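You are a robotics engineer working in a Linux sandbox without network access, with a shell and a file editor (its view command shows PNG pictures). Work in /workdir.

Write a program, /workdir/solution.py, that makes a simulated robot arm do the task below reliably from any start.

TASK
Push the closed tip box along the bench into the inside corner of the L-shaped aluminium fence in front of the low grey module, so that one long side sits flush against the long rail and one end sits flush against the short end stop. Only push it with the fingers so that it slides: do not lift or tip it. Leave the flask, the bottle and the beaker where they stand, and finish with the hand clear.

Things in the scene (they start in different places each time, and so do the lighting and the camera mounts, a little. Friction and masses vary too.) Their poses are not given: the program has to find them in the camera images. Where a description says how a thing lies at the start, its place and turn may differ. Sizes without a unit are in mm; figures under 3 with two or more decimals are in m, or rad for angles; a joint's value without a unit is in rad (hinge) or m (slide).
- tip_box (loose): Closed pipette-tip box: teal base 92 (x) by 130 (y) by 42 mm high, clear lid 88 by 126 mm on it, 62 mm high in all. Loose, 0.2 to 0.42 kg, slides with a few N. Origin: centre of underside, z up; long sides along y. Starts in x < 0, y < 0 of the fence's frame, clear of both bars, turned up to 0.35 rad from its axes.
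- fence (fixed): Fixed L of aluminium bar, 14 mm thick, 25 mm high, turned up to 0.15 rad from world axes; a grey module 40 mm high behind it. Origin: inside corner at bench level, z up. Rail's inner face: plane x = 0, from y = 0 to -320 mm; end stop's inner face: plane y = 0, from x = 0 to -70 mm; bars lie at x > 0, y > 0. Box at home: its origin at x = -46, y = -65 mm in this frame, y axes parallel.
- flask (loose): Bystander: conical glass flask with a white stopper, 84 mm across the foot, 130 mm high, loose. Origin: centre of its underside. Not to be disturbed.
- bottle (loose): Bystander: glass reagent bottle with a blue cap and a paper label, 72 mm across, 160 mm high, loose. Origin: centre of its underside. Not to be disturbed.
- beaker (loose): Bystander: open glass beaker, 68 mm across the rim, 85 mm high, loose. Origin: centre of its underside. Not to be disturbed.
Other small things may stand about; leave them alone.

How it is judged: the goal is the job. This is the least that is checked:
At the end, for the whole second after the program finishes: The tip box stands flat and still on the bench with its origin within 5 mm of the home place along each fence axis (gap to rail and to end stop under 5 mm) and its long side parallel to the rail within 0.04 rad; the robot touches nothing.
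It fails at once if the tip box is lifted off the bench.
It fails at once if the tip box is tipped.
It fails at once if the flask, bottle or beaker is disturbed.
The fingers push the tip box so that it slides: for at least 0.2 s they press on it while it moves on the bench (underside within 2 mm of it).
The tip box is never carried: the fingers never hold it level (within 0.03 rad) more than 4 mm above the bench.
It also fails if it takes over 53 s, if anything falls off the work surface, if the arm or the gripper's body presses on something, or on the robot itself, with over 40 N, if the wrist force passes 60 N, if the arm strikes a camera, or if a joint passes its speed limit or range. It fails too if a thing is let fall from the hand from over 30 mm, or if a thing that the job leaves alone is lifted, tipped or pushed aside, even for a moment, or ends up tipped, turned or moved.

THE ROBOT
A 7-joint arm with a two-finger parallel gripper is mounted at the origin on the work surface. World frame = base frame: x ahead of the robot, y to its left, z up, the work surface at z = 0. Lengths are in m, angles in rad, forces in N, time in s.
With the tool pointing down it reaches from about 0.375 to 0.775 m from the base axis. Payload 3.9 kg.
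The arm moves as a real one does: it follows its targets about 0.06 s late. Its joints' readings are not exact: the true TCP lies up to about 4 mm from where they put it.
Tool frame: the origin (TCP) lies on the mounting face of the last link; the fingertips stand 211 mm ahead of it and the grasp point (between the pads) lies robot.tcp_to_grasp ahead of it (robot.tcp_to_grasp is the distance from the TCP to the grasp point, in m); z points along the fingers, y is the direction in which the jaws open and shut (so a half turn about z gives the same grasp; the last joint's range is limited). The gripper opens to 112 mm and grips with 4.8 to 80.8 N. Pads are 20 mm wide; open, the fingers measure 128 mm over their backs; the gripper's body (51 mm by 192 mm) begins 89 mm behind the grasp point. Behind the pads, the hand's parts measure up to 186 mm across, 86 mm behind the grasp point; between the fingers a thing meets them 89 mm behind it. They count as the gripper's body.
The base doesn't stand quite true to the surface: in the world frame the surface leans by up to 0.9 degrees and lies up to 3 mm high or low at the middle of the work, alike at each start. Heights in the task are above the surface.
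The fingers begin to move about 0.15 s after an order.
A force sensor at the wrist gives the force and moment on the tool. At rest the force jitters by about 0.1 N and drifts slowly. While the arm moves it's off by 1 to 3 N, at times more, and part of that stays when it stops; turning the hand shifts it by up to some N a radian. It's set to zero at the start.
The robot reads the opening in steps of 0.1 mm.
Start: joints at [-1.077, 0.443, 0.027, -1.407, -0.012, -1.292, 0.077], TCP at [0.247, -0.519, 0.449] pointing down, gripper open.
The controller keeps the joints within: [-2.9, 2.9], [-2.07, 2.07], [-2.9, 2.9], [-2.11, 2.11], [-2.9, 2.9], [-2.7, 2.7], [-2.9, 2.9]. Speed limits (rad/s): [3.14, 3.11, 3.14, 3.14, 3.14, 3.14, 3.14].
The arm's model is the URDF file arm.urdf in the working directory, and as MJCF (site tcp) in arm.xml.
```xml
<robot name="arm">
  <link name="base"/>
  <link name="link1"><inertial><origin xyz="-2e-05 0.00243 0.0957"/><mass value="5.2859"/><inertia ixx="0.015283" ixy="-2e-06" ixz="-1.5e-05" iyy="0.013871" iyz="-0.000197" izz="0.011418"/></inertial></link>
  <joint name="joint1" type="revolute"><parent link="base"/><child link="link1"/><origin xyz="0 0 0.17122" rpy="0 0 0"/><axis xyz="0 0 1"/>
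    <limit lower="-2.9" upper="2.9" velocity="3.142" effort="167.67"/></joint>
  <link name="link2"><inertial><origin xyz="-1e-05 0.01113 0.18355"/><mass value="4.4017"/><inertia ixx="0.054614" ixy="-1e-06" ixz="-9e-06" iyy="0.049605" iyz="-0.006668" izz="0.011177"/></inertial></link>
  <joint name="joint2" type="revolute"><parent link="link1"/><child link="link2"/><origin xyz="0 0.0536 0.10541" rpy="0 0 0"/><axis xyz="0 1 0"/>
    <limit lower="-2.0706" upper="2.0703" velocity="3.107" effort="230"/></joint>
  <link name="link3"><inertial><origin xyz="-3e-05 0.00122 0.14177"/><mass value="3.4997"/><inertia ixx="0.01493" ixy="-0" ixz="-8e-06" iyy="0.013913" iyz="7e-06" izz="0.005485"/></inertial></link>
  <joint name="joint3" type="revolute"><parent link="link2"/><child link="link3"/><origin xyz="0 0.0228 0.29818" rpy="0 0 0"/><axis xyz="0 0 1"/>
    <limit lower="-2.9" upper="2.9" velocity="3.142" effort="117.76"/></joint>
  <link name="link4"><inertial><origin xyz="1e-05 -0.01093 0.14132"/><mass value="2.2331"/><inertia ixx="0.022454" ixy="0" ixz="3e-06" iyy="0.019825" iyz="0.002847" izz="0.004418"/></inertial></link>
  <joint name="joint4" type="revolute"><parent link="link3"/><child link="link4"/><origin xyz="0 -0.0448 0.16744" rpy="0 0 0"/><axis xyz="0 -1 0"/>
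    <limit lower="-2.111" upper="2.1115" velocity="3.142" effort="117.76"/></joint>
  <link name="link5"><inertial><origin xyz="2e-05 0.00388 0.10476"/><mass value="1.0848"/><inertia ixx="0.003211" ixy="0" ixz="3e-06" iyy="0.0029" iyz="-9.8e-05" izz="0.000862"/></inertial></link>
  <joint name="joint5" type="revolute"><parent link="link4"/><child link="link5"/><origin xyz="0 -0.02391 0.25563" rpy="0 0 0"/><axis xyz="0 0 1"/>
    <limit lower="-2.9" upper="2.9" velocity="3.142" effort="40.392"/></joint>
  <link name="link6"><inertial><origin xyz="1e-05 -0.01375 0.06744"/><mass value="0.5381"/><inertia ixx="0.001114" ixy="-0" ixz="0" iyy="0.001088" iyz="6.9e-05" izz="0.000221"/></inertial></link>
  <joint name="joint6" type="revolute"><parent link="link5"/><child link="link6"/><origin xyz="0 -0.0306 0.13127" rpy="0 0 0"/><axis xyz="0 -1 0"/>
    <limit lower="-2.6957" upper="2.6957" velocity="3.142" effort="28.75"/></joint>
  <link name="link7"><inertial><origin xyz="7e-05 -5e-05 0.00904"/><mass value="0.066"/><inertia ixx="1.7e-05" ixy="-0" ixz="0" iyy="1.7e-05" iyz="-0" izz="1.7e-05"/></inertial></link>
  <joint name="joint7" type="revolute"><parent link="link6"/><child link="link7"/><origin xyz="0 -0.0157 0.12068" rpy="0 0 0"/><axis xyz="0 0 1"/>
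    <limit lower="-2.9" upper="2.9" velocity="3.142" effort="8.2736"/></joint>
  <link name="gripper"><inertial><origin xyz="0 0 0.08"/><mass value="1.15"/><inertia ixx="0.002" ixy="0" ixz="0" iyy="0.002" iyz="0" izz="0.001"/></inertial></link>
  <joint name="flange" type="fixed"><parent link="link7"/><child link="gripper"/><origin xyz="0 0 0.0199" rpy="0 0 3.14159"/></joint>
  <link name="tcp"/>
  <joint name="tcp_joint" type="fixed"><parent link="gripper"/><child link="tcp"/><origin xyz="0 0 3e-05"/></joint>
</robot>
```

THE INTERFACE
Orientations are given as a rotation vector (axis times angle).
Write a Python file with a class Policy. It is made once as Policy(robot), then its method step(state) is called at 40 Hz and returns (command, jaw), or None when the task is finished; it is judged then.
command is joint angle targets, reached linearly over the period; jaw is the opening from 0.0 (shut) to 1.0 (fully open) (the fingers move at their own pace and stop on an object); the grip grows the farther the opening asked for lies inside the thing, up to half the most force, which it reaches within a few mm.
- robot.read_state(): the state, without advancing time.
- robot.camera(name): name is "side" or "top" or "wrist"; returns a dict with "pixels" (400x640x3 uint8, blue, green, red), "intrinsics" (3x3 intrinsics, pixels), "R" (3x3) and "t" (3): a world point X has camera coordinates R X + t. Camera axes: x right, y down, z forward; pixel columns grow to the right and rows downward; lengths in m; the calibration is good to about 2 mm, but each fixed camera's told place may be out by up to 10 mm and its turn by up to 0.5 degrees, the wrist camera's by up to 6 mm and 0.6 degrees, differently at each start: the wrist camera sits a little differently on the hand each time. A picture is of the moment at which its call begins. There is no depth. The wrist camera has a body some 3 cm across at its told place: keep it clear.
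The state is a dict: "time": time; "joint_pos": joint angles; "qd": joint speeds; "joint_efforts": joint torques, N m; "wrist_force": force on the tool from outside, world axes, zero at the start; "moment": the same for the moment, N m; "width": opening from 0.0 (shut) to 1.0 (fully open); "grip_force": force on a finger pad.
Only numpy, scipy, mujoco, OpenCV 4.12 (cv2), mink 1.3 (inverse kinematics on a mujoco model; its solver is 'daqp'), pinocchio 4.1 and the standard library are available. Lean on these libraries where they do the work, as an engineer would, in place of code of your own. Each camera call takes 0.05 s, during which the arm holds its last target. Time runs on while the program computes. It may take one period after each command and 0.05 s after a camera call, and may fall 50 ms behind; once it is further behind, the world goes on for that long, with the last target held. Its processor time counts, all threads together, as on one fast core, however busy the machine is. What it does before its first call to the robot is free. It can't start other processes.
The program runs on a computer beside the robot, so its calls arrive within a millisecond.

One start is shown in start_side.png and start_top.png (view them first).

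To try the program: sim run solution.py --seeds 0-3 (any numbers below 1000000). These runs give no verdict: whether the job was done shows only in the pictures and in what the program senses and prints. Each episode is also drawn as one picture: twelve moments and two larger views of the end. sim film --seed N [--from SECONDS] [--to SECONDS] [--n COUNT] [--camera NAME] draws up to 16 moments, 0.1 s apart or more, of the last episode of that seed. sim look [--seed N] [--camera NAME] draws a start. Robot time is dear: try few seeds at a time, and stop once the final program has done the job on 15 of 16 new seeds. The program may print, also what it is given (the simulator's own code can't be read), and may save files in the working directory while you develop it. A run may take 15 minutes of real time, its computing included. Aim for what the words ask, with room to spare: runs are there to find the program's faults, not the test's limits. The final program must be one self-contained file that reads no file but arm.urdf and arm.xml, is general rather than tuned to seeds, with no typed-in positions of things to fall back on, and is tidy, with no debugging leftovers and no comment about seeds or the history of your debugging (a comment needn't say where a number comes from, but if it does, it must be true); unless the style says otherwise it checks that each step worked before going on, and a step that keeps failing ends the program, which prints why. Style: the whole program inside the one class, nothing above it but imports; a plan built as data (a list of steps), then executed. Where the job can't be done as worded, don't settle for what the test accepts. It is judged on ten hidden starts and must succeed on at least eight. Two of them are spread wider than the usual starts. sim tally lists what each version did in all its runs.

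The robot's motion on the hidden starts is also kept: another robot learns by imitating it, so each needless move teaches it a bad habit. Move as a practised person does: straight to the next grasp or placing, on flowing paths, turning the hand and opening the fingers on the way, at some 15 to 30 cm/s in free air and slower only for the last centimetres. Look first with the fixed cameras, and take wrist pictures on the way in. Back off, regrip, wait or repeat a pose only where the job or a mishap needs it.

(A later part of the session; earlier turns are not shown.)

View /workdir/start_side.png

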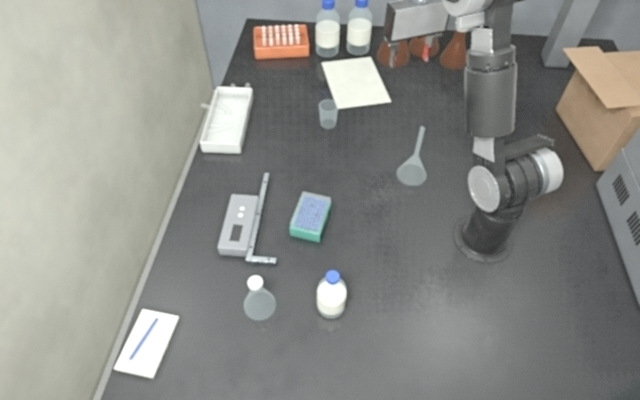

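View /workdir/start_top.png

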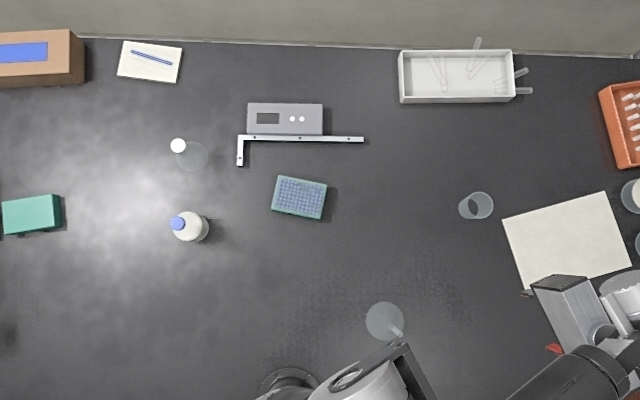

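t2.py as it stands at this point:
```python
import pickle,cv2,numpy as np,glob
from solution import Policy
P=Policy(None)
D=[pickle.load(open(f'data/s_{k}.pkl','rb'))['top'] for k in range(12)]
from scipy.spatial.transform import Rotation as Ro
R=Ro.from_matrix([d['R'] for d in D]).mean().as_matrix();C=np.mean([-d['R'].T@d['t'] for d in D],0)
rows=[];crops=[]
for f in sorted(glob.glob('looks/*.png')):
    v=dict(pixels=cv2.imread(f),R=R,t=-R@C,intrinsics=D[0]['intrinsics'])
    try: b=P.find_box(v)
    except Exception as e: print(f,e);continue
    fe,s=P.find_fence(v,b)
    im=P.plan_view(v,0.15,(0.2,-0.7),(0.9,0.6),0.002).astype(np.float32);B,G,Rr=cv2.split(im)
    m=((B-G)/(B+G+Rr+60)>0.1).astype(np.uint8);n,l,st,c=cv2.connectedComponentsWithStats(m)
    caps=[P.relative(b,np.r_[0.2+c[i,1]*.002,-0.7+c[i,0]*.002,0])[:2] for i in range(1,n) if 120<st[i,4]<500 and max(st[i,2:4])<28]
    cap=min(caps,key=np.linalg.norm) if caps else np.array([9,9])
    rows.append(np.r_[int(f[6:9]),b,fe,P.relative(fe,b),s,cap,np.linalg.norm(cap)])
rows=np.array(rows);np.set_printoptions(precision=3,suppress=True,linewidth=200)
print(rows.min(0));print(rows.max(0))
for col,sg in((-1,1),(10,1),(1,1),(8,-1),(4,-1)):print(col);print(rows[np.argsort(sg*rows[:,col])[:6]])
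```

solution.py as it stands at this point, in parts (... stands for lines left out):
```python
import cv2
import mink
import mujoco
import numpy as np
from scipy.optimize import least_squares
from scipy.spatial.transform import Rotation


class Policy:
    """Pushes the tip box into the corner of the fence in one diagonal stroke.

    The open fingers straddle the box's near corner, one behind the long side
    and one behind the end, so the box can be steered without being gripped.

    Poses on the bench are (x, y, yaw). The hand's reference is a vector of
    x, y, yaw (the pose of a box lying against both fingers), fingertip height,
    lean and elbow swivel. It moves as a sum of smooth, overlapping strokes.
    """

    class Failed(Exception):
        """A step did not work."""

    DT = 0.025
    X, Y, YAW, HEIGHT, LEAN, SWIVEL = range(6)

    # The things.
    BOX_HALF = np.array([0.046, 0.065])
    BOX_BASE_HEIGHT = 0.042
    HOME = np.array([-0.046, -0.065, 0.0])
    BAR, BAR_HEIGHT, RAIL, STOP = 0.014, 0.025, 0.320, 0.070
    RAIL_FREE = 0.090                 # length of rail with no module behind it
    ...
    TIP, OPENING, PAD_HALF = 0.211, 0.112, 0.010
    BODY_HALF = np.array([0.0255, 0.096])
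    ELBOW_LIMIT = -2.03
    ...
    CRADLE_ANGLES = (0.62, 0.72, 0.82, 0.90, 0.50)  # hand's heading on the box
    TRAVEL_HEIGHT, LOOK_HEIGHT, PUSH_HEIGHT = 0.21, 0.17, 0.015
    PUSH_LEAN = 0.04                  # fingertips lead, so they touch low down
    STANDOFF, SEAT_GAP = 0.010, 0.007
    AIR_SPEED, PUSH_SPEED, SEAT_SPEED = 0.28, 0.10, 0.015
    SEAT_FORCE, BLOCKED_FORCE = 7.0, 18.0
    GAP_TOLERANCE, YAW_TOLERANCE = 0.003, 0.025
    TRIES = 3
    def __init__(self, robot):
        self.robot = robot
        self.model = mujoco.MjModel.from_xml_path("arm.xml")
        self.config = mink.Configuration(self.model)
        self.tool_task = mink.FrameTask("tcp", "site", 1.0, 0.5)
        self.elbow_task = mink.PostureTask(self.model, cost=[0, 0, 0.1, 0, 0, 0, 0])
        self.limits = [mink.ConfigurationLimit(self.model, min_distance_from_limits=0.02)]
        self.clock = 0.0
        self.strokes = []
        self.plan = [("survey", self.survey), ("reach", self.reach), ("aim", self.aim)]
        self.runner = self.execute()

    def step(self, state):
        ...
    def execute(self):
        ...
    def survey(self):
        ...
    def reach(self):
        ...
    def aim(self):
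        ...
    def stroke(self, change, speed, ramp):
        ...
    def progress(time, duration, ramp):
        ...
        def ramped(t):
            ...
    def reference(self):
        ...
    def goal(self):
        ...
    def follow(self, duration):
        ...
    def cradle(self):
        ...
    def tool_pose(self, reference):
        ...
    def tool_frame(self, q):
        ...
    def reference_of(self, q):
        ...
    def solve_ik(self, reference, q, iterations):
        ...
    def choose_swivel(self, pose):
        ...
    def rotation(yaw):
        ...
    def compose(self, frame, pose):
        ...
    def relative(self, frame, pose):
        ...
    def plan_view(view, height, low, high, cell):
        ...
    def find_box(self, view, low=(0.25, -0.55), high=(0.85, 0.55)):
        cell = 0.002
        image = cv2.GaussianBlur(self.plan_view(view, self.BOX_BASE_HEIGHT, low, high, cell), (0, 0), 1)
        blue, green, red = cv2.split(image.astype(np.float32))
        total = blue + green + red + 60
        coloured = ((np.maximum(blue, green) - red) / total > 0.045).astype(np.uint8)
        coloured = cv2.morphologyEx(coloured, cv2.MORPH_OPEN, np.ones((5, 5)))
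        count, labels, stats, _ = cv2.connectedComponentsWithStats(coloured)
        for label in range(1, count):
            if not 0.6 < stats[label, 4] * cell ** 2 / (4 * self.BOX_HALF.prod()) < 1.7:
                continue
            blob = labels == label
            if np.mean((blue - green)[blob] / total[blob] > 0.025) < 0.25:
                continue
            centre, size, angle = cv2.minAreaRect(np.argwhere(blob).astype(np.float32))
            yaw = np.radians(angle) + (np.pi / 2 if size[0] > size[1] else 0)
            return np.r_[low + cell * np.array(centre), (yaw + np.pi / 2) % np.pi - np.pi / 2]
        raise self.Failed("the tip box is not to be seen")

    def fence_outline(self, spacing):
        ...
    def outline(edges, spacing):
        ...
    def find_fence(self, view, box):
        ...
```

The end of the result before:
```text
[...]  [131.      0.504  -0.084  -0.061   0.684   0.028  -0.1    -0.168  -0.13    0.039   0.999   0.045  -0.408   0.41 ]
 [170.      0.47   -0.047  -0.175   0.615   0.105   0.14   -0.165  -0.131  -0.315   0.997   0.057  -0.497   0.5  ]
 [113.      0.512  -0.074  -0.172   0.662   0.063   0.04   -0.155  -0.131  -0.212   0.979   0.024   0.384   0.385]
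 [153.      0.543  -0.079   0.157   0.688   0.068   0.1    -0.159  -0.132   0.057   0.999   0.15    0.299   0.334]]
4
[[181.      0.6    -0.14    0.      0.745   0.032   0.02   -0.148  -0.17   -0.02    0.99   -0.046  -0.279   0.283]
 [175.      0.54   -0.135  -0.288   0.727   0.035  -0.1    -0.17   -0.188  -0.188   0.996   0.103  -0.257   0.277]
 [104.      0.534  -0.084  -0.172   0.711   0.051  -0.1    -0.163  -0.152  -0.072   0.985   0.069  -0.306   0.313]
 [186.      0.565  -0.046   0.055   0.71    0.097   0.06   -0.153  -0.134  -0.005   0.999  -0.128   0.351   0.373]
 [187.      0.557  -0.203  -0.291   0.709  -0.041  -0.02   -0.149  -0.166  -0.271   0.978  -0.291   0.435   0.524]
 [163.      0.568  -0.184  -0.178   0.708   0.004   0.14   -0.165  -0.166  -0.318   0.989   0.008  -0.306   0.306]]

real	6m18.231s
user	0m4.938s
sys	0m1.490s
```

```bash
cd /workdir; python -c "
import cv2,numpy as np
I=[cv2.imread(f'looks/{i}.png') for i in (103,150,130,165)]
cv2.imwrite('m.png',np.vstack([np.hstack(I[0:2]),np.hstack(I[2:4])]))
I=[cv2.resize(cv2.imread(f'looks/{i}.png')[80:280,140:520],None,fx=.5,fy=.5,interpolation=cv2.INTER_AREA) for i in range(100,200)]
cv2.imwrite('m2.png',np.vstack([np.hstack(I[i:i+10]) for i in range(0,100,10)]))"
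```

View /workdir/m.png

View /workdir/m2.png

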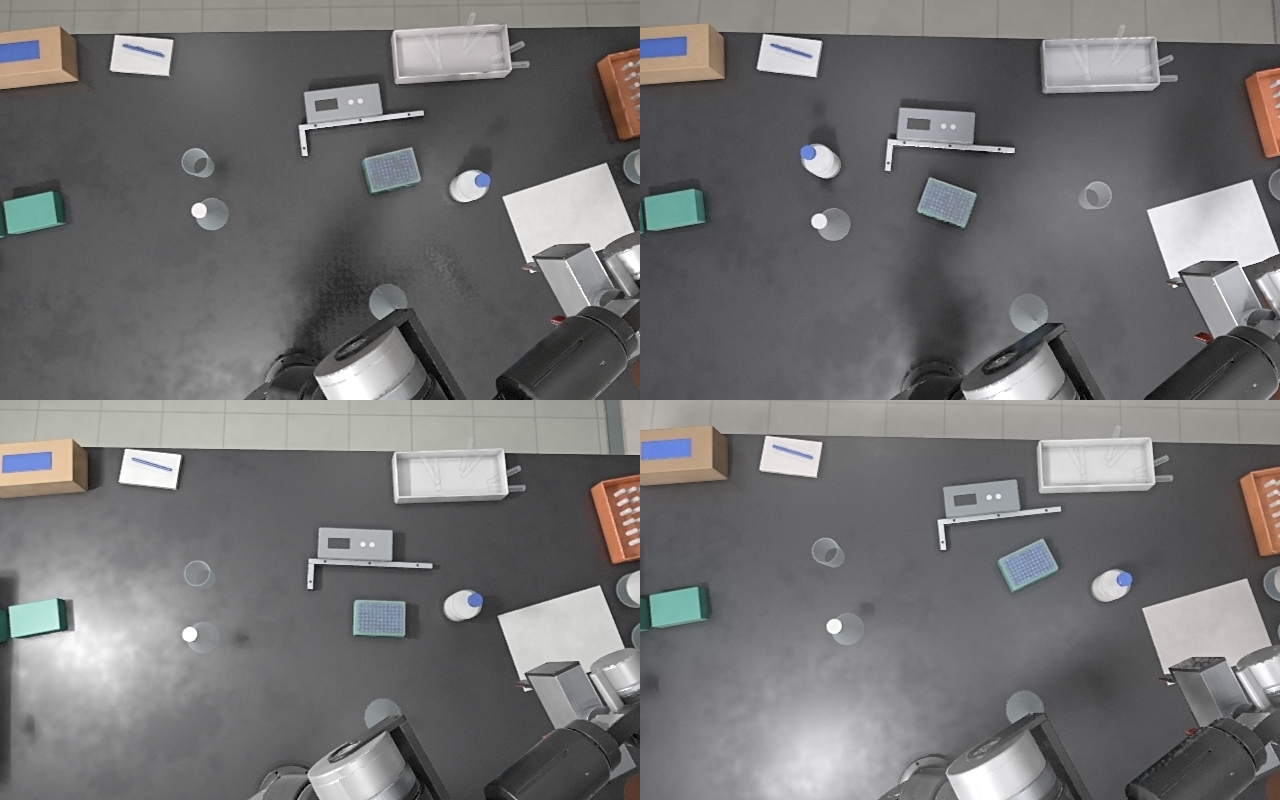

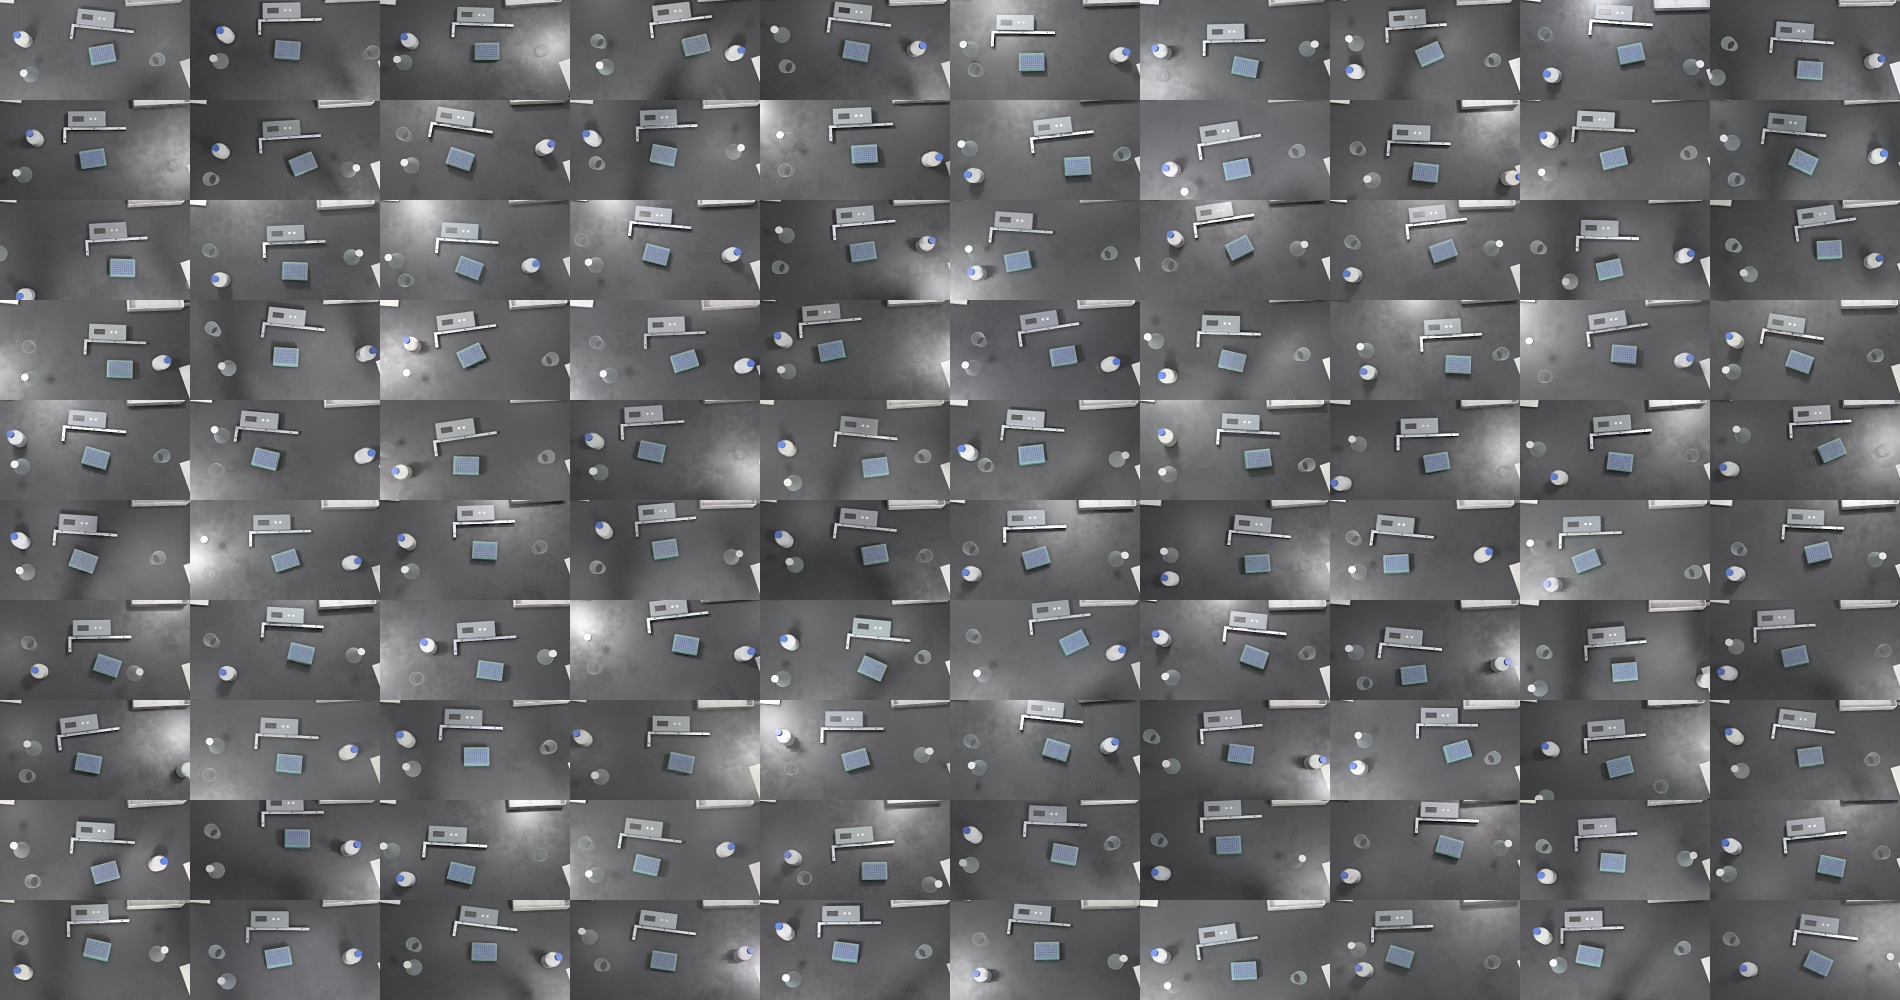

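```bash
cd /workdir; cat > solution.py <<'E'
import cv2
import mink
import mujoco
import numpy as np
from scipy.optimize import least_squares
from scipy.spatial.transform import Rotation


class Policy:
    """Pushes the tip box into the corner of the fence in one diagonal stroke.

    The open fingers straddle the box's near corner, one behind the long side
    and one behind the end, so the box is steered without being gripped.

    Poses on the bench are (x, y, yaw). The arm follows a reference made of the
    pose of a box that would lie against both fingers, the fingertips' height,
    the hand's lean and the elbow's swivel. The reference moves as a sum of
    smooth, overlapping strokes.
    """

    class Failed(Exception):
        """A step did not work."""

    DT = 0.025
    X, Y, YAW, HEIGHT, LEAN, SWIVEL = range(6)

    # The things (m).
    BOX_HALF, BOX_HEIGHT = np.array([0.046, 0.065]), 0.042
    LID_HALF, LID_HEIGHT = np.array([0.044, 0.063]), 0.062
    HOME = np.array([-0.046, -0.065, 0.0])
    BAR, BAR_HEIGHT, RAIL, STOP = 0.014, 0.025, 0.320, 0.070
    RAIL_FREE = 0.090                   # far end of the rail, with no module behind it
    BOTTLE_HEIGHT, BOTTLE_RADIUS = 0.160, 0.036
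    FLASK_HEIGHT, STOPPER_RADIUS = 0.130, 0.018

    # The robot (m, rad).
    TIP, OPENING, PAD_HALF = 0.211, 0.112, 0.010
    BODY_HALF = np.array([0.0255, 0.096])
    ELBOW_FOLD, MOST_SWIVEL = -2.06, -1.1

    # The motion (m, rad, m/s, N).
    HEADING = 0.62                      # of the hand on the box: along its diagonal
    TRAVEL_HEIGHT, CLEAR_HEIGHT, PUSH_HEIGHT = 0.20, 0.16, 0.016
    PUSH_LEAN = 0.04                    # the fingertips lead, so they touch low down
    PUSH_SLOPE = 0.016                  # downhill, so the pads never drag the box up
    STANDOFF, SEAT_GAP, SEAT_TRAVEL = 0.010, 0.006, 0.025
    AIR_SPEED, LOWER_SPEED, PUSH_SPEED, SEAT_SPEED = 0.28, 0.20, 0.10, 0.015
    SEAT_FORCE, BLOCKED_FORCE = 8.0, 15.0
    GAP_TOLERANCE, YAW_TOLERANCE = 0.003, 0.025
    TRIES = 3

    def __init__(self, robot):
        self.robot = robot
        model = mujoco.MjModel.from_xml_path("arm.xml")
        self.config = mink.Configuration(model)
        self.tool_task = mink.FrameTask("tcp", "site", position_cost=1.0, orientation_cost=0.5)
        self.elbow_task = mink.PostureTask(model, cost=[0, 0, 0.1, 0, 0, 0, 0])
        self.limits = [mink.ConfigurationLimit(model, min_distance_from_limits=0.02)]
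        self.clock = 0.0
        self.strokes = []
        # Each step: what to do, what to do first if it fails, and where to go on from.
        self.plan = [
            (self.survey, self.pause, self.survey),
            (self.reach, None, None),
            (self.aim, self.hover, self.aim),
            (self.lower, self.withdraw, self.aim),
            (self.push, self.withdraw, self.aim),
            (self.seat, self.withdraw, self.aim),
            (self.withdraw, None, None),
            (self.check, self.hover, self.aim),
        ]
        self.commands = self.execute()

    def step(self, state):
        self.state = state
        command = next(self.commands, None)
        return None if command is None else (command, 1.0)

    def execute(self):
        """Runs the plan. A step yields joint targets, and raises Failed if it did not work."""
        self.q = np.array(self.state["joint_pos"])
        self.base = self.reference_of(self.q)
        actions = [action for action, _, _ in self.plan]
        failures = [0] * len(actions)
        index = 0
        while index < len(actions):
            action, recover, resume = self.plan[index]
            self.phase = action.__name__
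            try:
                yield from action() or ()
                index += 1
            except self.Failed as reason:
                print(f"{action.__name__} failed: {reason}")
                failures[index] += 1
                if recover:
                    yield from recover()
                if resume is None or failures[index] == self.TRIES:
                    print(f"Giving up, the job is not done: {reason}")
                    return
                index = actions.index(resume)

    # ------------------------------------------------------------------ steps

    def survey(self):
        """Finds the box and the fence with a fixed camera and checks the hand has room."""
        view = self.robot.camera("top")
        try:
            self.box, self.fence = self.find_scene(view)
        except self.Failed:
            view = self.robot.camera("side")
            self.box, self.fence = self.find_scene(view)
        clearance = self.clearance(self.find_tall_bystanders(view))
        if clearance < 0:
            raise self.Failed("a bystander stands where the hand has to go")

    def reach(self):
        """Travels above the bystanders to the box's corner, turning the hand on the way."""
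        start = self.behind(self.box)
        lean, swivel = self.choose_posture(start)
        duration = self.stroke(self.AIR_SPEED, 0.6, pose=start, height=self.TRAVEL_HEIGHT,
                               lean=lean, swivel=swivel)
        yield from self.follow(duration - 0.4)
        self.stroke(self.LOWER_SPEED, 0.5, height=self.PUSH_HEIGHT)
        yield from self.follow(0.2)

    def aim(self):
        """Measures the box and the fence against the fingers with the wrist camera."""
        self.look_closely()
        if np.any(self.relative(self.fence, self.box)[:2] > self.HOME[:2] + self.STANDOFF):
            raise self.Failed("the box lies past the fence, so no push takes it home")

    def lower(self):
        """Brings the fingers down on either side of the box's corner."""
        self.rest_force = np.array(self.state["wrist_force"])
        self.stroke(self.LOWER_SPEED, 0.25, pose=self.behind(self.box))
        self.stroke(self.LOWER_SPEED, 0.5, height=self.PUSH_HEIGHT)
        while self.reference()[self.HEIGHT] > self.PUSH_HEIGHT + 0.010:
            if np.linalg.norm(self.force()) > self.BLOCKED_FORCE:
                raise self.Failed("a finger came down on something")
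            yield self.advance()

    def push(self):
        """Slides the box to just short of the corner, squaring it to the rail on the way."""
        short = np.maximum(self.HOME[:2] - self.SEAT_GAP, self.relative(self.fence, self.box)[:2])
        end = self.compose(self.fence, np.r_[short, 0])
        distance = np.linalg.norm(end[:2] - self.box[:2])
        self.stroke(self.PUSH_SPEED, 0.25, pose=self.box)
        yield from self.follow(0.25)
        duration = self.stroke(self.PUSH_SPEED, 0.5, pose=np.r_[end[:2], self.box[2]],
                               height=self.PUSH_HEIGHT - self.PUSH_SLOPE * distance, lean=self.PUSH_LEAN)
        self.strokes.append((self.clock + 0.1 * duration, 0.7 * duration, 0.3 * duration,
                             np.eye(6)[self.YAW] * (end[2] - self.box[2])))
        self.box = end
        for _ in range(round((duration - 0.15) / self.DT)):
            if np.linalg.norm(self.force()) > self.BLOCKED_FORCE:
                self.halt()
                self.box = self.reference()[:3]
                if np.linalg.norm(self.box[:2] - end[:2]) > self.SEAT_TRAVEL:
                    raise self.Failed("the box met something on its way")
                return
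            yield self.advance()

    def seat(self):
        """Creeps on until the rail and the end stop both push back."""
        axes = self.rotation(self.fence[2])
        travel = np.zeros(2)
        pressed_for = 0.0
        for tick in range(round(4.0 / self.DT)):
            pressure = -axes.T @ self.force()[:2] / self.SEAT_FORCE
            pressed_for = pressed_for + self.DT if pressure.min() > 0.75 else 0.0
            if pressed_for >= 0.15 or travel.max() > self.SEAT_TRAVEL:
                break
            speed = self.SEAT_SPEED * min(1.0, (tick + 1) * self.DT / 0.15)
            creep = speed * self.DT * np.clip(1.3 * (1 - pressure), -1, 1)
            travel += creep
            self.base[:2] += axes @ creep
            yield self.advance()
        self.box = self.reference()[:3]
        if pressed_for < 0.15:
            raise self.Failed("the box did not come up against both bars")

    def withdraw(self):
        """Eases the fingers off the box and rises clear of it."""
        self.halt()
        self.stroke(self.PUSH_SPEED, 0.2, pose=self.behind(self.reference()[:3]))
        yield from self.follow(0.2)
        yield from self.hover()

    def check(self):
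        """Confirms from above that the box is at home."""
        self.look_closely()
        error = self.relative(self.fence, self.box) - self.HOME
        report = (f"gaps of {-1000 * error[0]:.1f} mm to the rail and {-1000 * error[1]:.1f} mm "
                  f"to the end stop, turned {error[2]:.3f} rad")
        if np.abs(error[:2]).max() > self.GAP_TOLERANCE or abs(error[2]) > self.YAW_TOLERANCE:
            raise self.Failed(report)
        print(f"The box is at home: {report}.")

    def hover(self):
        """Comes to rest above the box, where the wrist camera sees it."""
        self.stroke(self.AIR_SPEED, 0.35, height=self.CLEAR_HEIGHT)
        yield from self.follow(max(start + duration for start, duration, _, _ in self.strokes) - self.clock)

    def pause(self):
        yield from self.follow(0.1)

    # ----------------------------------------------------------------- motion

    def stroke(self, speed, ramp, pose=None, height=None, lean=None, swivel=None):
        """Starts a stroke to the given values, on top of those under way; returns its duration."""
        goal = self.base + sum(change for *_, change in self.strokes)
        change = np.zeros(6)
        for part, value in ((slice(3), pose), (self.HEIGHT, height), (self.LEAN, lean), (self.SWIVEL, swivel)):
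            if value is not None:
                change[part] = value - goal[part]
        duration = max(np.linalg.norm(change[[self.X, self.Y, self.HEIGHT]]) / speed, ramp) + ramp
        self.strokes.append((self.clock, duration, ramp, change))
        return duration

    @staticmethod
    def progress(time, duration, ramp):
        """The share of a stroke that is done: a steady speed between two cosine ramps."""
        def covered(t):
            u = min(max(t, 0), ramp)
            return (u - ramp / np.pi * np.sin(np.pi * u / ramp)) / 2 + max(t - ramp, 0)
        return (covered(time) - covered(time - duration + ramp)) / (duration - ramp)

    def reference(self):
        return self.base + sum(self.progress(self.clock - start, duration, ramp) * change
                               for start, duration, ramp, change in self.strokes)

    def halt(self):
        """Drops the strokes under way and stays where the arm now is."""
        self.base = self.reference_of(np.array(self.state["joint_pos"]))
        self.strokes = []

    def advance(self):
        self.clock += self.DT
        self.q = self.solve_ik(self.reference(), self.q, iterations=3)
        return self.q

    def follow(self, duration):
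        for _ in range(round(duration / self.DT)):
            yield self.advance()

    def force(self):
        return self.state["wrist_force"] - self.rest_force

    # --------------------------------------------------------------- geometry

    @staticmethod
    def rotation(yaw):
        return np.array([[np.cos(yaw), -np.sin(yaw)], [np.sin(yaw), np.cos(yaw)]])

    def compose(self, frame, pose):
        return np.r_[frame[:2] + self.rotation(frame[2]) @ pose[:2], frame[2] + pose[2]]

    def relative(self, frame, pose):
        return np.r_[self.rotation(-frame[2]) @ (pose[:2] - frame[:2]), pose[2] - frame[2]]

    def behind(self, box):
        """The reference pose that leaves both fingers a little short of the box."""
        return self.compose(box, [-self.STANDOFF, -self.STANDOFF, 0])

    def cradle(self):
        """The hand's pose in the box's frame when both pads' leading edges touch the box."""
        ahead = np.array([np.cos(self.HEADING), np.sin(self.HEADING)])
        between_contacts = self.OPENING / 2 * ahead[::-1] - self.BOX_HALF
        return np.r_[between_contacts - self.PAD_HALF * ahead, self.HEADING]

    def clearance(self, bystanders):
        """The least gap between the gripper's body and the (centre, radius) bystanders along the push."""
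        least = np.inf
        for pose in np.linspace(self.behind(self.box), self.compose(self.fence, self.HOME), 10):
            hand = self.compose(pose, self.cradle())
            for centre, radius in bystanders:
                outside = np.abs(self.relative(hand, np.r_[centre, 0])[:2]) - self.BODY_HALF
                least = min(least, np.linalg.norm(np.maximum(outside, 0)) - radius)
        return least

    def tool_frame(self, q):
        self.config.update(q)
        pose = self.config.get_transform_frame_to_world("tcp", "site")
        return pose.rotation().as_matrix(), pose.translation()

    def reference_of(self, q):
        turn, place = self.tool_frame(q)
        tips = place + self.TIP * turn[:, 2]
        hand = np.r_[tips[:2], np.arctan2(turn[1, 0], turn[0, 0])]
        return np.r_[self.compose(hand, self.relative(self.cradle(), np.zeros(3))),
                     tips[2], np.arcsin(turn[2, 0]), q[2]]

    def solve_ik(self, reference, q, iterations):
        x, y, yaw = self.compose(reference[:3], self.cradle())
        turn = Rotation.from_euler("ZYX", [yaw, -reference[self.LEAN], np.pi]).as_matrix()
        place = np.array([x, y, reference[self.HEIGHT]]) - self.TIP * turn[:, 2]
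        self.tool_task.set_target(mink.SE3.from_rotation_and_translation(mink.SO3.from_matrix(turn), place))
        self.elbow_task.set_target(np.full(7, reference[self.SWIVEL]))
        self.config.update(q)
        for _ in range(iterations):
            change = mink.solve_ik(self.config, [self.tool_task, self.elbow_task], 1.0, "daqp",
                                   damping=1e-5, limits=self.limits)
            self.config.integrate_inplace(change / max(1.0, np.abs(change).max() / 0.3), 1.0)
        return self.config.q.copy()

    def choose_posture(self, pose):
        """The least elbow swivel, and then forward lean, that reach a pose near the base."""
        postures = [(self.PUSH_LEAN, swivel) for swivel in np.linspace(0, self.MOST_SWIVEL, 12)]
        postures += [(lean, self.MOST_SWIVEL) for lean in np.linspace(self.PUSH_LEAN, -0.12, 9)]
        q = self.solve_ik(np.r_[pose, self.PUSH_HEIGHT, postures[0]], self.q, iterations=12)
        for posture in postures:
            q = self.solve_ik(np.r_[pose, self.PUSH_HEIGHT, posture], q, iterations=3)
            if q[3] > self.ELBOW_FOLD:
                return posture
        raise self.Failed("the box is too near the robot's base")

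    # ----------------------------------------------------------------- vision

    def find_scene(self, view):
        """The poses of the box and the fence, searched for over the arm's reach."""
        box = self.find_box(view, (0.22, -0.6), (0.88, 0.6), np.arange(-0.72, 0.73, 0.06))
        return box, self.fit_fence(view, self.find_fence(view, box))

    def look_closely(self):
        """Updates the poses of the box and the fence from a wrist picture."""
        q = np.array(self.robot.read_state()["joint_pos"])
        view = self.recalibrated(self.robot.camera("wrist"), q)
        rough = self.find_box(view, self.box[:2] - 0.14, self.box[:2] + 0.14,
                              self.box[2] + np.arange(-0.3, 0.31, 0.04))
        box = self.fit_box(view, rough)
        shift = np.zeros(3) if self.fence_seen_closely else np.r_[(rough - self.box)[:2], 0]
        self.box, self.fence = box, self.fit_fence(view, self.fence + shift)
        self.fence_seen_closely = True

    def recalibrated(self, view, q):
        """The wrist view, shifted so that the red pads' tips appear where they are."""
        turn, place = self.tool_frame(q)
        corners = np.array([place + turn @ [self.PAD_HALF, side * self.OPENING / 2, self.TIP] for side in (-1, 1)])
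        seen = []
        for (u, v), inward in zip(self.project(view, corners).astype(int), (np.max, np.min)):
            _, green, red = cv2.split(view["pixels"][v - 25:v + 35, u - 30:u + 30].astype(np.float32))
            redness = cv2.resize((red - green) / (red + green + 20), None, fx=4, fy=4)
            rows, columns = np.nonzero(cv2.morphologyEx(np.uint8(redness > 0.2), cv2.MORPH_OPEN, np.ones((5, 5))))
            if len(rows) < 500:
                return view
            seen.append([u - 30.5 + inward(columns) / 4, v - 25.5 + rows.min() / 4])
        shift = least_squares(lambda s: (self.project({**view, "t": view["t"] + s}, corners) - seen).ravel(),
                              np.zeros(3)).x
        return {**view, "t": view["t"] + shift} if np.linalg.norm(shift) < 0.015 else view

    @staticmethod
    def project(view, points):
        rays = (points @ view["R"].T + view["t"]) @ view["intrinsics"].T
        return rays[..., :2] / rays[..., 2:]

    @staticmethod
    def plan_view(view, height, low, high, cell):
        """The picture redrawn on a level plane; rows run along x and columns along y."""
        plane = np.c_[view["R"][:, :2], view["R"][:, 2] * height + view["t"]]
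        cells = np.array([[0, cell, low[0]], [cell, 0, low[1]], [0, 0, 1]])
        rows, columns = np.round(np.subtract(high, low) / cell).astype(int)
        return cv2.warpPerspective(view["pixels"], view["intrinsics"] @ plane @ cells, (columns, rows),
                                   flags=cv2.INTER_LINEAR | cv2.WARP_INVERSE_MAP,
                                   borderMode=cv2.BORDER_REPLICATE).astype(np.float32)

    def find_box(self, view, low, high, yaws):
        """The rough pose of the box: the best match of its footprint to the teal and blue."""
        cell, half = 0.003, 30
        blue, green, red = cv2.split(self.plan_view(view, self.BOX_HEIGHT, low, high, cell))
        colour = (np.maximum(blue, green) - red) / (blue + green + red + 60)
        colour = np.clip(colour - np.median(colour), 0, 0.06)
        grid = cell * np.stack(np.mgrid[-half:half + 1, -half:half + 1], axis=-1)
        matches = []
        for yaw in yaws:
            depth = (self.BOX_HALF - np.abs(grid @ self.rotation(yaw))).min(axis=-1)
            footprint = np.clip(depth / cell + 0.5, 0, 1).astype(np.float32)
            _, score, _, (j, i) = cv2.minMaxLoc(cv2.matchTemplate(colour, footprint, cv2.TM_CCOEFF))
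            likeness = np.corrcoef(colour[i:i + 2 * half + 1, j:j + 2 * half + 1].ravel(), footprint.ravel())[0, 1]
            matches.append((score, likeness, *(low + cell * np.array([i + half, j + half])), yaw))
        _, likeness, *pose = max(matches)
        self.dbg = likeness
        if not likeness > 0.7:
            raise self.Failed("the tip box is not to be seen")
        return np.array(pose)

    def find_fence(self, view, box):
        """The rough pose of the fence: the best match of its bright L, beyond the box."""
        cell, span, margin = 0.0025, 150, 140
        low = box[:2] - margin * cell
        image = self.plan_view(view, self.BAR_HEIGHT, low, low + (span + 2 * margin) * cell, cell)
        light = np.log(image.mean(axis=2) + 20)
        darkening = [np.tanh(-1.7 * cv2.Sobel(light, -1, axis, 1 - axis)) for axis in (0, 1)]
        points, normals = self.fence_outline(0.012)
        matches = []
        for yaw in np.arange(-0.3, 0.31, 0.02):
            score = np.zeros((span, span), np.float32)
            cells = np.round(points[:, :2] @ self.rotation(yaw).T / cell).astype(int) + margin
            for (i, j), normal in zip(cells, normals):
                score += int(normal.sum()) * darkening[int(normal[1] != 0)][i:i + span, j:j + span]
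            _, best, _, (j, i) = cv2.minMaxLoc(score)
            matches.append((best / len(points), *(box[:2] + cell * np.array([i, j])), yaw))
        likeness, *pose = max(matches)
        if likeness < 0.7:
            raise self.Failed("the fence is not to be seen")
        return np.array(pose)

    def find_tall_bystanders(self, view):
        """(centre, radius) of the bottle, by its blue cap, and of the flask's white stopper.

        The beaker is lower than the gripper's body ever comes.
        """
        cell, low, high = 0.002, self.box[:2] - 0.3, self.box[:2] + 0.3
        blue, green, red = cv2.split(self.plan_view(view, self.BOTTLE_HEIGHT, low, high, cell))
        cap = (blue - green) / (blue + green + red + 60) > 0.11
        light = self.plan_view(view, self.FLASK_HEIGHT, low, high, cell).min(axis=2)
        stopper = cv2.morphologyEx(light, cv2.MORPH_TOPHAT, np.ones((25, 25))) > 50
        disc = cv2.getStructuringElement(cv2.MORPH_ELLIPSE, (13, 13))
        found = []
        for mask, radius in ((cap, self.BOTTLE_RADIUS), (stopper & (light > 190), self.STOPPER_RADIUS)):
            _, _, stats, centres = cv2.connectedComponentsWithStats(cv2.morphologyEx(np.uint8(mask), cv2.MORPH_OPEN, disc))
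            found += [(low + cell * centre[::-1], radius)
                      for centre, size in zip(centres[1:], stats[1:, 2:4]) if size.max() * cell < 0.05]
        return found

    @staticmethod
    def outline(edges, spacing):
        """Points along (start, end, outward normal) edges, and their normals."""
        points, normals = [], []
        for start, end, normal in edges:
            count = max(1, round(np.linalg.norm(np.subtract(end, start)) / spacing))
            points.extend(np.linspace(start, end, 2 * count + 1)[1::2])
            normals.extend([normal] * count)
        return np.array(points), np.array(normals, float)

    def fence_outline(self, spacing):
        bar, rail, stop, z = self.BAR, self.RAIL, self.STOP, self.BAR_HEIGHT
        return self.outline([((0, -rail, z), (0, 0, z), (-1, 0)),
                             ((bar, -rail, z), (bar, self.RAIL_FREE - rail, z), (1, 0)),
                             ((0, -rail, z), (bar, -rail, z), (0, -1)),
                             ((-stop, 0, z), (0, 0, z), (0, -1)),
                             ((-stop, bar, z), (bar, bar, z), (0, 1)),
                             ((-stop, 0, z), (-stop, bar, z), (-1, 0))], spacing)

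    def fit_fence(self, view, guess):
        points, normals = self.fence_outline(0.003)
        return self.fit_edges(view, guess, points, normals, "fence")

    def fit_box(self, view, guess):
        """Fits the box's silhouette: on each side, the edge of base or lid that shows farthest out."""
        camera = -view["R"].T @ view["t"]
        over = self.relative(guess, camera)[:2]
        rims = [(self.BOX_HALF, 0.0), (self.BOX_HALF, self.BOX_HEIGHT), (self.LID_HALF, self.LID_HEIGHT)]
        edges = []
        for normal in np.array([(1, 0), (0, 1), (-1, 0), (0, -1)]):
            half, z = max(rims, key=lambda rim: (rim[0] @ abs(normal) - over @ normal) / (camera[2] - rim[1]))
            along = 0.9 * half * normal[::-1]
            edges.append((np.r_[half * normal - along, z], np.r_[half * normal + along, z], normal))
        return self.fit_edges(view, guess, *self.outline(edges, 0.003), "tip box")

    def fit_edges(self, view, guess, points, normals, name):
        """Refines a pose by moving an outline onto the nearest edges in the picture."""
        light = np.log(view["pixels"].mean(axis=2, dtype=np.float32) + 20)
        jacobian = np.c_[normals, normals[:, 1] * points[:, 0] - normals[:, 0] * points[:, 1]]
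        pose, spacing = guess, 0.0004
        for reach in (0.008, 0.004, 0.002):
            offsets = np.arange(-reach, reach + spacing / 2, spacing)
            probes = points[:, None] + offsets[:, None] * np.c_[normals, np.zeros(len(normals))][:, None]
            probes[..., :2] = probes[..., :2] @ self.rotation(pose[2]).T + pose[:2]
            pixels = self.project(view, probes).astype(np.float32)
            profiles = cv2.remap(light, pixels, None, cv2.INTER_LINEAR, borderValue=np.nan)
            drop = cv2.GaussianBlur(-np.gradient(profiles, 1000 * spacing, axis=1), (5, 1), 1)
            visible = np.isfinite(drop).all(axis=1)
            found = visible & (np.nan_to_num(drop).max(axis=1) > 0.02)
            misses = offsets[drop[found].argmax(axis=1)]
            rows = np.r_[jacobian[found], np.diag([0.1, 0.1, 0.01])]
            target = np.r_[misses, np.zeros(3)]
            fit = least_squares(lambda x: rows @ x - target, np.zeros(3), jac=lambda x: rows.copy(),
                                loss="cauchy", f_scale=reach / 4, x_scale="jac", max_nfev=12)
            pose = self.compose(pose, fit.x)
        self.dbg2 = (np.sum(np.abs(fit.fun[:-3]) < 0.0012), visible.sum(), len(points), points[found], normals[found], misses, pixels[found][np.arange(found.sum()), drop[found].argmax(axis=1)])
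        if np.sum(np.abs(fit.fun[:-3]) < 0.0012) < max(30, 0.3 * visible.sum()):
            raise self.Failed(f"the outline of the {name} does not match the picture")
        return pose
E
sed -i 's/^        self.strokes = \[\]\n        # Each//; s/^        self.clock = 0.0$/        self.clock = 0.0\n        self.fence_seen_closely = False/' solution.py
cat > t2.py <<'E'
import pickle,cv2,numpy as np,glob,time
from solution import Policy
np.set_printoptions(precision=4,suppress=True,linewidth=200)
P=Policy(None)
S=[pickle.load(open(f'data/s_{k}.pkl','rb')) for k in range(12)];D=[s['top'] for s in S]
from scipy.spatial.transform import Rotation as Ro
R=Ro.from_matrix([d['R'] for d in D]).mean().as_matrix();C=np.mean([-d['R'].T@d['t'] for d in D],0)
rows=[]
for f in sorted(glob.glob('looks/*.png')):
    v=dict(pixels=cv2.imread(f),R=R,t=-R@C,intrinsics=D[0]['intrinsics'])
    t=time.process_time()
    try: P.box,P.fence=P.find_scene(v)
    except Exception as e: print(f,e);continue
    B=P.find_tall_bystanders(v)
    rows.append(np.r_[int(f[6:9]),P.relative(P.fence,P.box),P.dbg,P.dbg2[0]/P.dbg2[1],len(B),time.process_time()-t,min(1,P.clearance(B))])
rows=np.array(rows);print(rows.min(0));print(rows.max(0));print(rows[np.argsort(rows[:,-1])[:8]])
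for s in S:
    try:
        a=P.find_scene(s['top']);b=P.find_scene(s['side']);P.box,P.fence=b;print(b[0]-a[0],b[1]-a[1],P.dbg,P.dbg2[:3],P.clearance(P.find_tall_bystanders(s['side'])))
    except Exception as e: print(e,P.dbg)
E
cat > t3.py <<'E'
import pickle,cv2,numpy as np,glob,time,sys
from solution import Policy
np.set_printoptions(precision=4,suppress=True,linewidth=200)
class Rb:
    def read_state(s): return s.st
    def camera(s,n): return s.c
I=[]
for f in (sorted(glob.glob('data/r_*')) if len(sys.argv)<2 else [f'data/r_{k}.pkl' for k in sys.argv[1:]]):
    d=pickle.load(open(f,'rb'));r=Rb();P=Policy(r)
    P.box,P.fence=P.find_scene(d['pics'][0][1]);print(f,'top',P.box,P.fence,P.relative(P.fence,P.box))
    for n,c,st in d['pics']:
        if n!='wrist':continue
        if len(I) and P.fence_seen_closely: P.box=P.compose(P.fence,P.HOME)
        r.st=st;r.c=c;t=time.process_time()
        try:P.look_closely()
        except Exception as e:print('FAIL',e)
        t=time.process_time()-t
        v=P.recalibrated(c,st['joint_pos']);im=cv2.resize(c['pixels'],None,fx=2,fy=2,interpolation=cv2.INTER_CUBIC)
        print('   wrist',P.box,P.fence,P.relative(P.fence,P.box),'mount',v['t']-c['t'],round(P.dbg,2),round(t,3))
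        for fn,p in((P.fit_fence,P.fence),(P.fit_box,P.box)):
            try:fn(v,p)
            except Exception as e:print(e)
            a,b,n_,pts,nr,ms,px=P.dbg2
            print('       ',a,b,n_,[ (tuple(int(x) for x in k),round(float(np.median(ms[(nr==k).all(1)]))*1000,1)) for k in np.unique(nr,axis=0)])
            for u,m in zip(px,ms):cv2.circle(im,tuple(np.int32(u*2+1)),1,(0,255,0) if abs(m)<.0012 else (0,0,255),-1)
        I.append(im[:560,200:1150])
if len(I)%2:I.append(I[0]*0)
cv2.imwrite('m.png',np.vstack([np.hstack(I[i:i+2]) for i in range(0,min(8,len(I)),2)]))
E
export OMP_NUM_THREADS=1 OPENBLAS_NUM_THREADS=1; python t2.py; python t3.py
```

View /workdir/m.png

```text
[100.      -0.1729  -0.2202  -0.3476   0.9292   0.4343   0.       0.1179   0.0098]
[199.      -0.1397  -0.1264   0.3575   0.9682   0.7727   3.       0.2164   1.    ]
[[160.      -0.1499  -0.1855  -0.3217   0.9541   0.5859   1.       0.1631   0.0098]
 [198.      -0.1488  -0.1416  -0.2188   0.957    0.5202   3.       0.1577   0.0476]
 [197.      -0.1584  -0.1397  -0.3476   0.9587   0.6465   2.       0.1593   0.0495]
 [134.      -0.1619  -0.1549   0.1388   0.9538   0.601    2.       0.1631   0.0508]
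 [130.      -0.1439  -0.1741   0.0329   0.9628   0.5758   1.       0.1655   0.053 ]
 [126.      -0.1664  -0.2088   0.3119   0.9552   0.6869   1.       0.164    0.0554]
 [118.      -0.155   -0.2152   0.2801   0.9579   0.5657   1.       0.1687   0.0624]
 [125.      -0.1661  -0.1551   0.2389   0.9613   0.6313   1.       0.1809   0.0645]]
[0.003 0.036 0.   ] [-0.0025  0.0035  0.0052] 0.7784217073782369 (np.int64(114), np.int64(198), 198) 0.13351545359013361
[0.006 0.018 0.   ] [0.0004 0.0124 0.0057] 0.7676936056113566 (np.int64(120), np.int64(198), 198) 0.08875270898692453
[ 0.006  0.021 -0.06 ] [ 0.0037 -0.0116 -0.008 ] 0.8002384634906112 (np.int64(117), np.int64(198), 198) 0.0513610828384393
[-0.012  0.045  0.   ] [-0.0176  0.0117  0.0063] 0.8271320467971348 (np.int64(120), np.int64(198), 198) 0.09014422831866013
[0.006 0.036 0.06 ] [-0.0003  0.0079  0.01  ] 0.7649402862703119 (np.int64(106), np.int64(198), 198) 0.0902569856266633
[0.009 0.042 0.   ] [0.0027 0.01   0.0098] 0.7920956426807686 (np.int64(115), np.int64(198), 198) inf
[ 0.006  0.045 -0.06 ] [ 0.0028  0.0042 -0.0038] 0.7714345176242688 (np.int64(115), np.int64(198), 198) 0.11834536508713896
[0.009 0.039 0.   ] [0.0021 0.0088 0.0028] 0.8225498512063502 (np.int64(103), np.int64(198), 198) 0.10131787986472035
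[-0.009  0.057  0.   ] [-0.0137  0.0237  0.0132] 0.813378796936708 (np.int64(112), np.int64(198), 198) 0.11066230043856208
[-0.006  0.027 -0.06 ] [-0.0108 -0.0111  0.003 ] 0.8314230991248287 (np.int64(88), np.int64(198), 198) 0.08045849997231128
[0.    0.054 0.   ] [-0.0035  0.0187  0.0055] 0.8135553853441522 (np.int64(109), np.int64(198), 198) 0.22742920873752026
[0.024 0.024 0.   ] [0.0196 0.0027 0.001 ] 0.8195841047287397 (np.int64(97), np.int64(198), 198) 0.054535774420999425
data/r_4245.pkl top [0.466 0.066 0.06 ] [0.5992 0.269  0.1398] [-0.1602 -0.1824 -0.0798]
   wrist [0.4831 0.0548 0.0775] [0.6094 0.256  0.1508] [-0.1551 -0.1799 -0.0733] mount [-0.0038  0.0058 -0.0008] 0.95 0.142
        101 101 198 [((-1, 0), 0.0), ((0, -1), 0.0), ((1, 0), 0.0)]
        102 128 128 [((-1, 0), -0.4), ((0, -1), -0.8), ((0, 1), -0.8), ((1, 0), -0.4)]
data/r_4726.pkl top [ 0.418  0.048 -0.42 ] [ 0.599   0.1622 -0.1342] [-0.1641 -0.1373 -0.2858]
   wrist [ 0.4368  0.0463 -0.3939] [ 0.6135  0.1577 -0.1276] [-0.1611 -0.133  -0.2663] mount [0.0025 0.0068 0.0021] 0.97 0.14
        113 118 198 [((-1, 0), 0.4), ((0, -1), 0.0), ((0, 1), 0.2), ((1, 0), 0.8)]
        114 128 128 [((-1, 0), -0.4), ((0, -1), -0.8), ((0, 1), -0.8), ((1, 0), -0.4)]
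data/r_6684.pkl top [0.511 0.063 0.   ] [ 0.6748  0.1827 -0.1465] [-0.1446 -0.1423  0.1465]
   wrist [0.5119 0.0648 0.0226] [ 0.6689  0.1813 -0.1333] [-0.1401 -0.1363  0.156 ] mount [ 0.0015  0.0062 -0.0011] 0.98 0.139
        146 147 198 [((-1, 0), 0.0), ((0, -1), 0.0), ((0, 1), 0.0), ((1, 0), 0.0)]
        106 128 128 [((-1, 0), -0.4), ((0, -1), -0.8), ((0, 1), -0.8), ((1, 0), -0.4)]
data/r_7703.pkl top [ 0.517  0.027 -0.42 ] [ 0.6876  0.1634 -0.1194] [-0.1532 -0.1558 -0.3006]
   wrist [ 0.5176  0.0216 -0.4352] [ 0.6821  0.1553 -0.1172] [-0.1477 -0.152  -0.3181] mount [0.0013 0.0071 0.0018] 0.98 0.138
        160 164 198 [((-1, 0), 0.0), ((0, -1), 0.0), ((0, 1), 0.4), ((1, 0), 0.0)]
        128 128 128 [((-1, 0), -0.4), ((0, -1), -0.4), ((0, 1), -0.4), ((1, 0), -0.4)]
```

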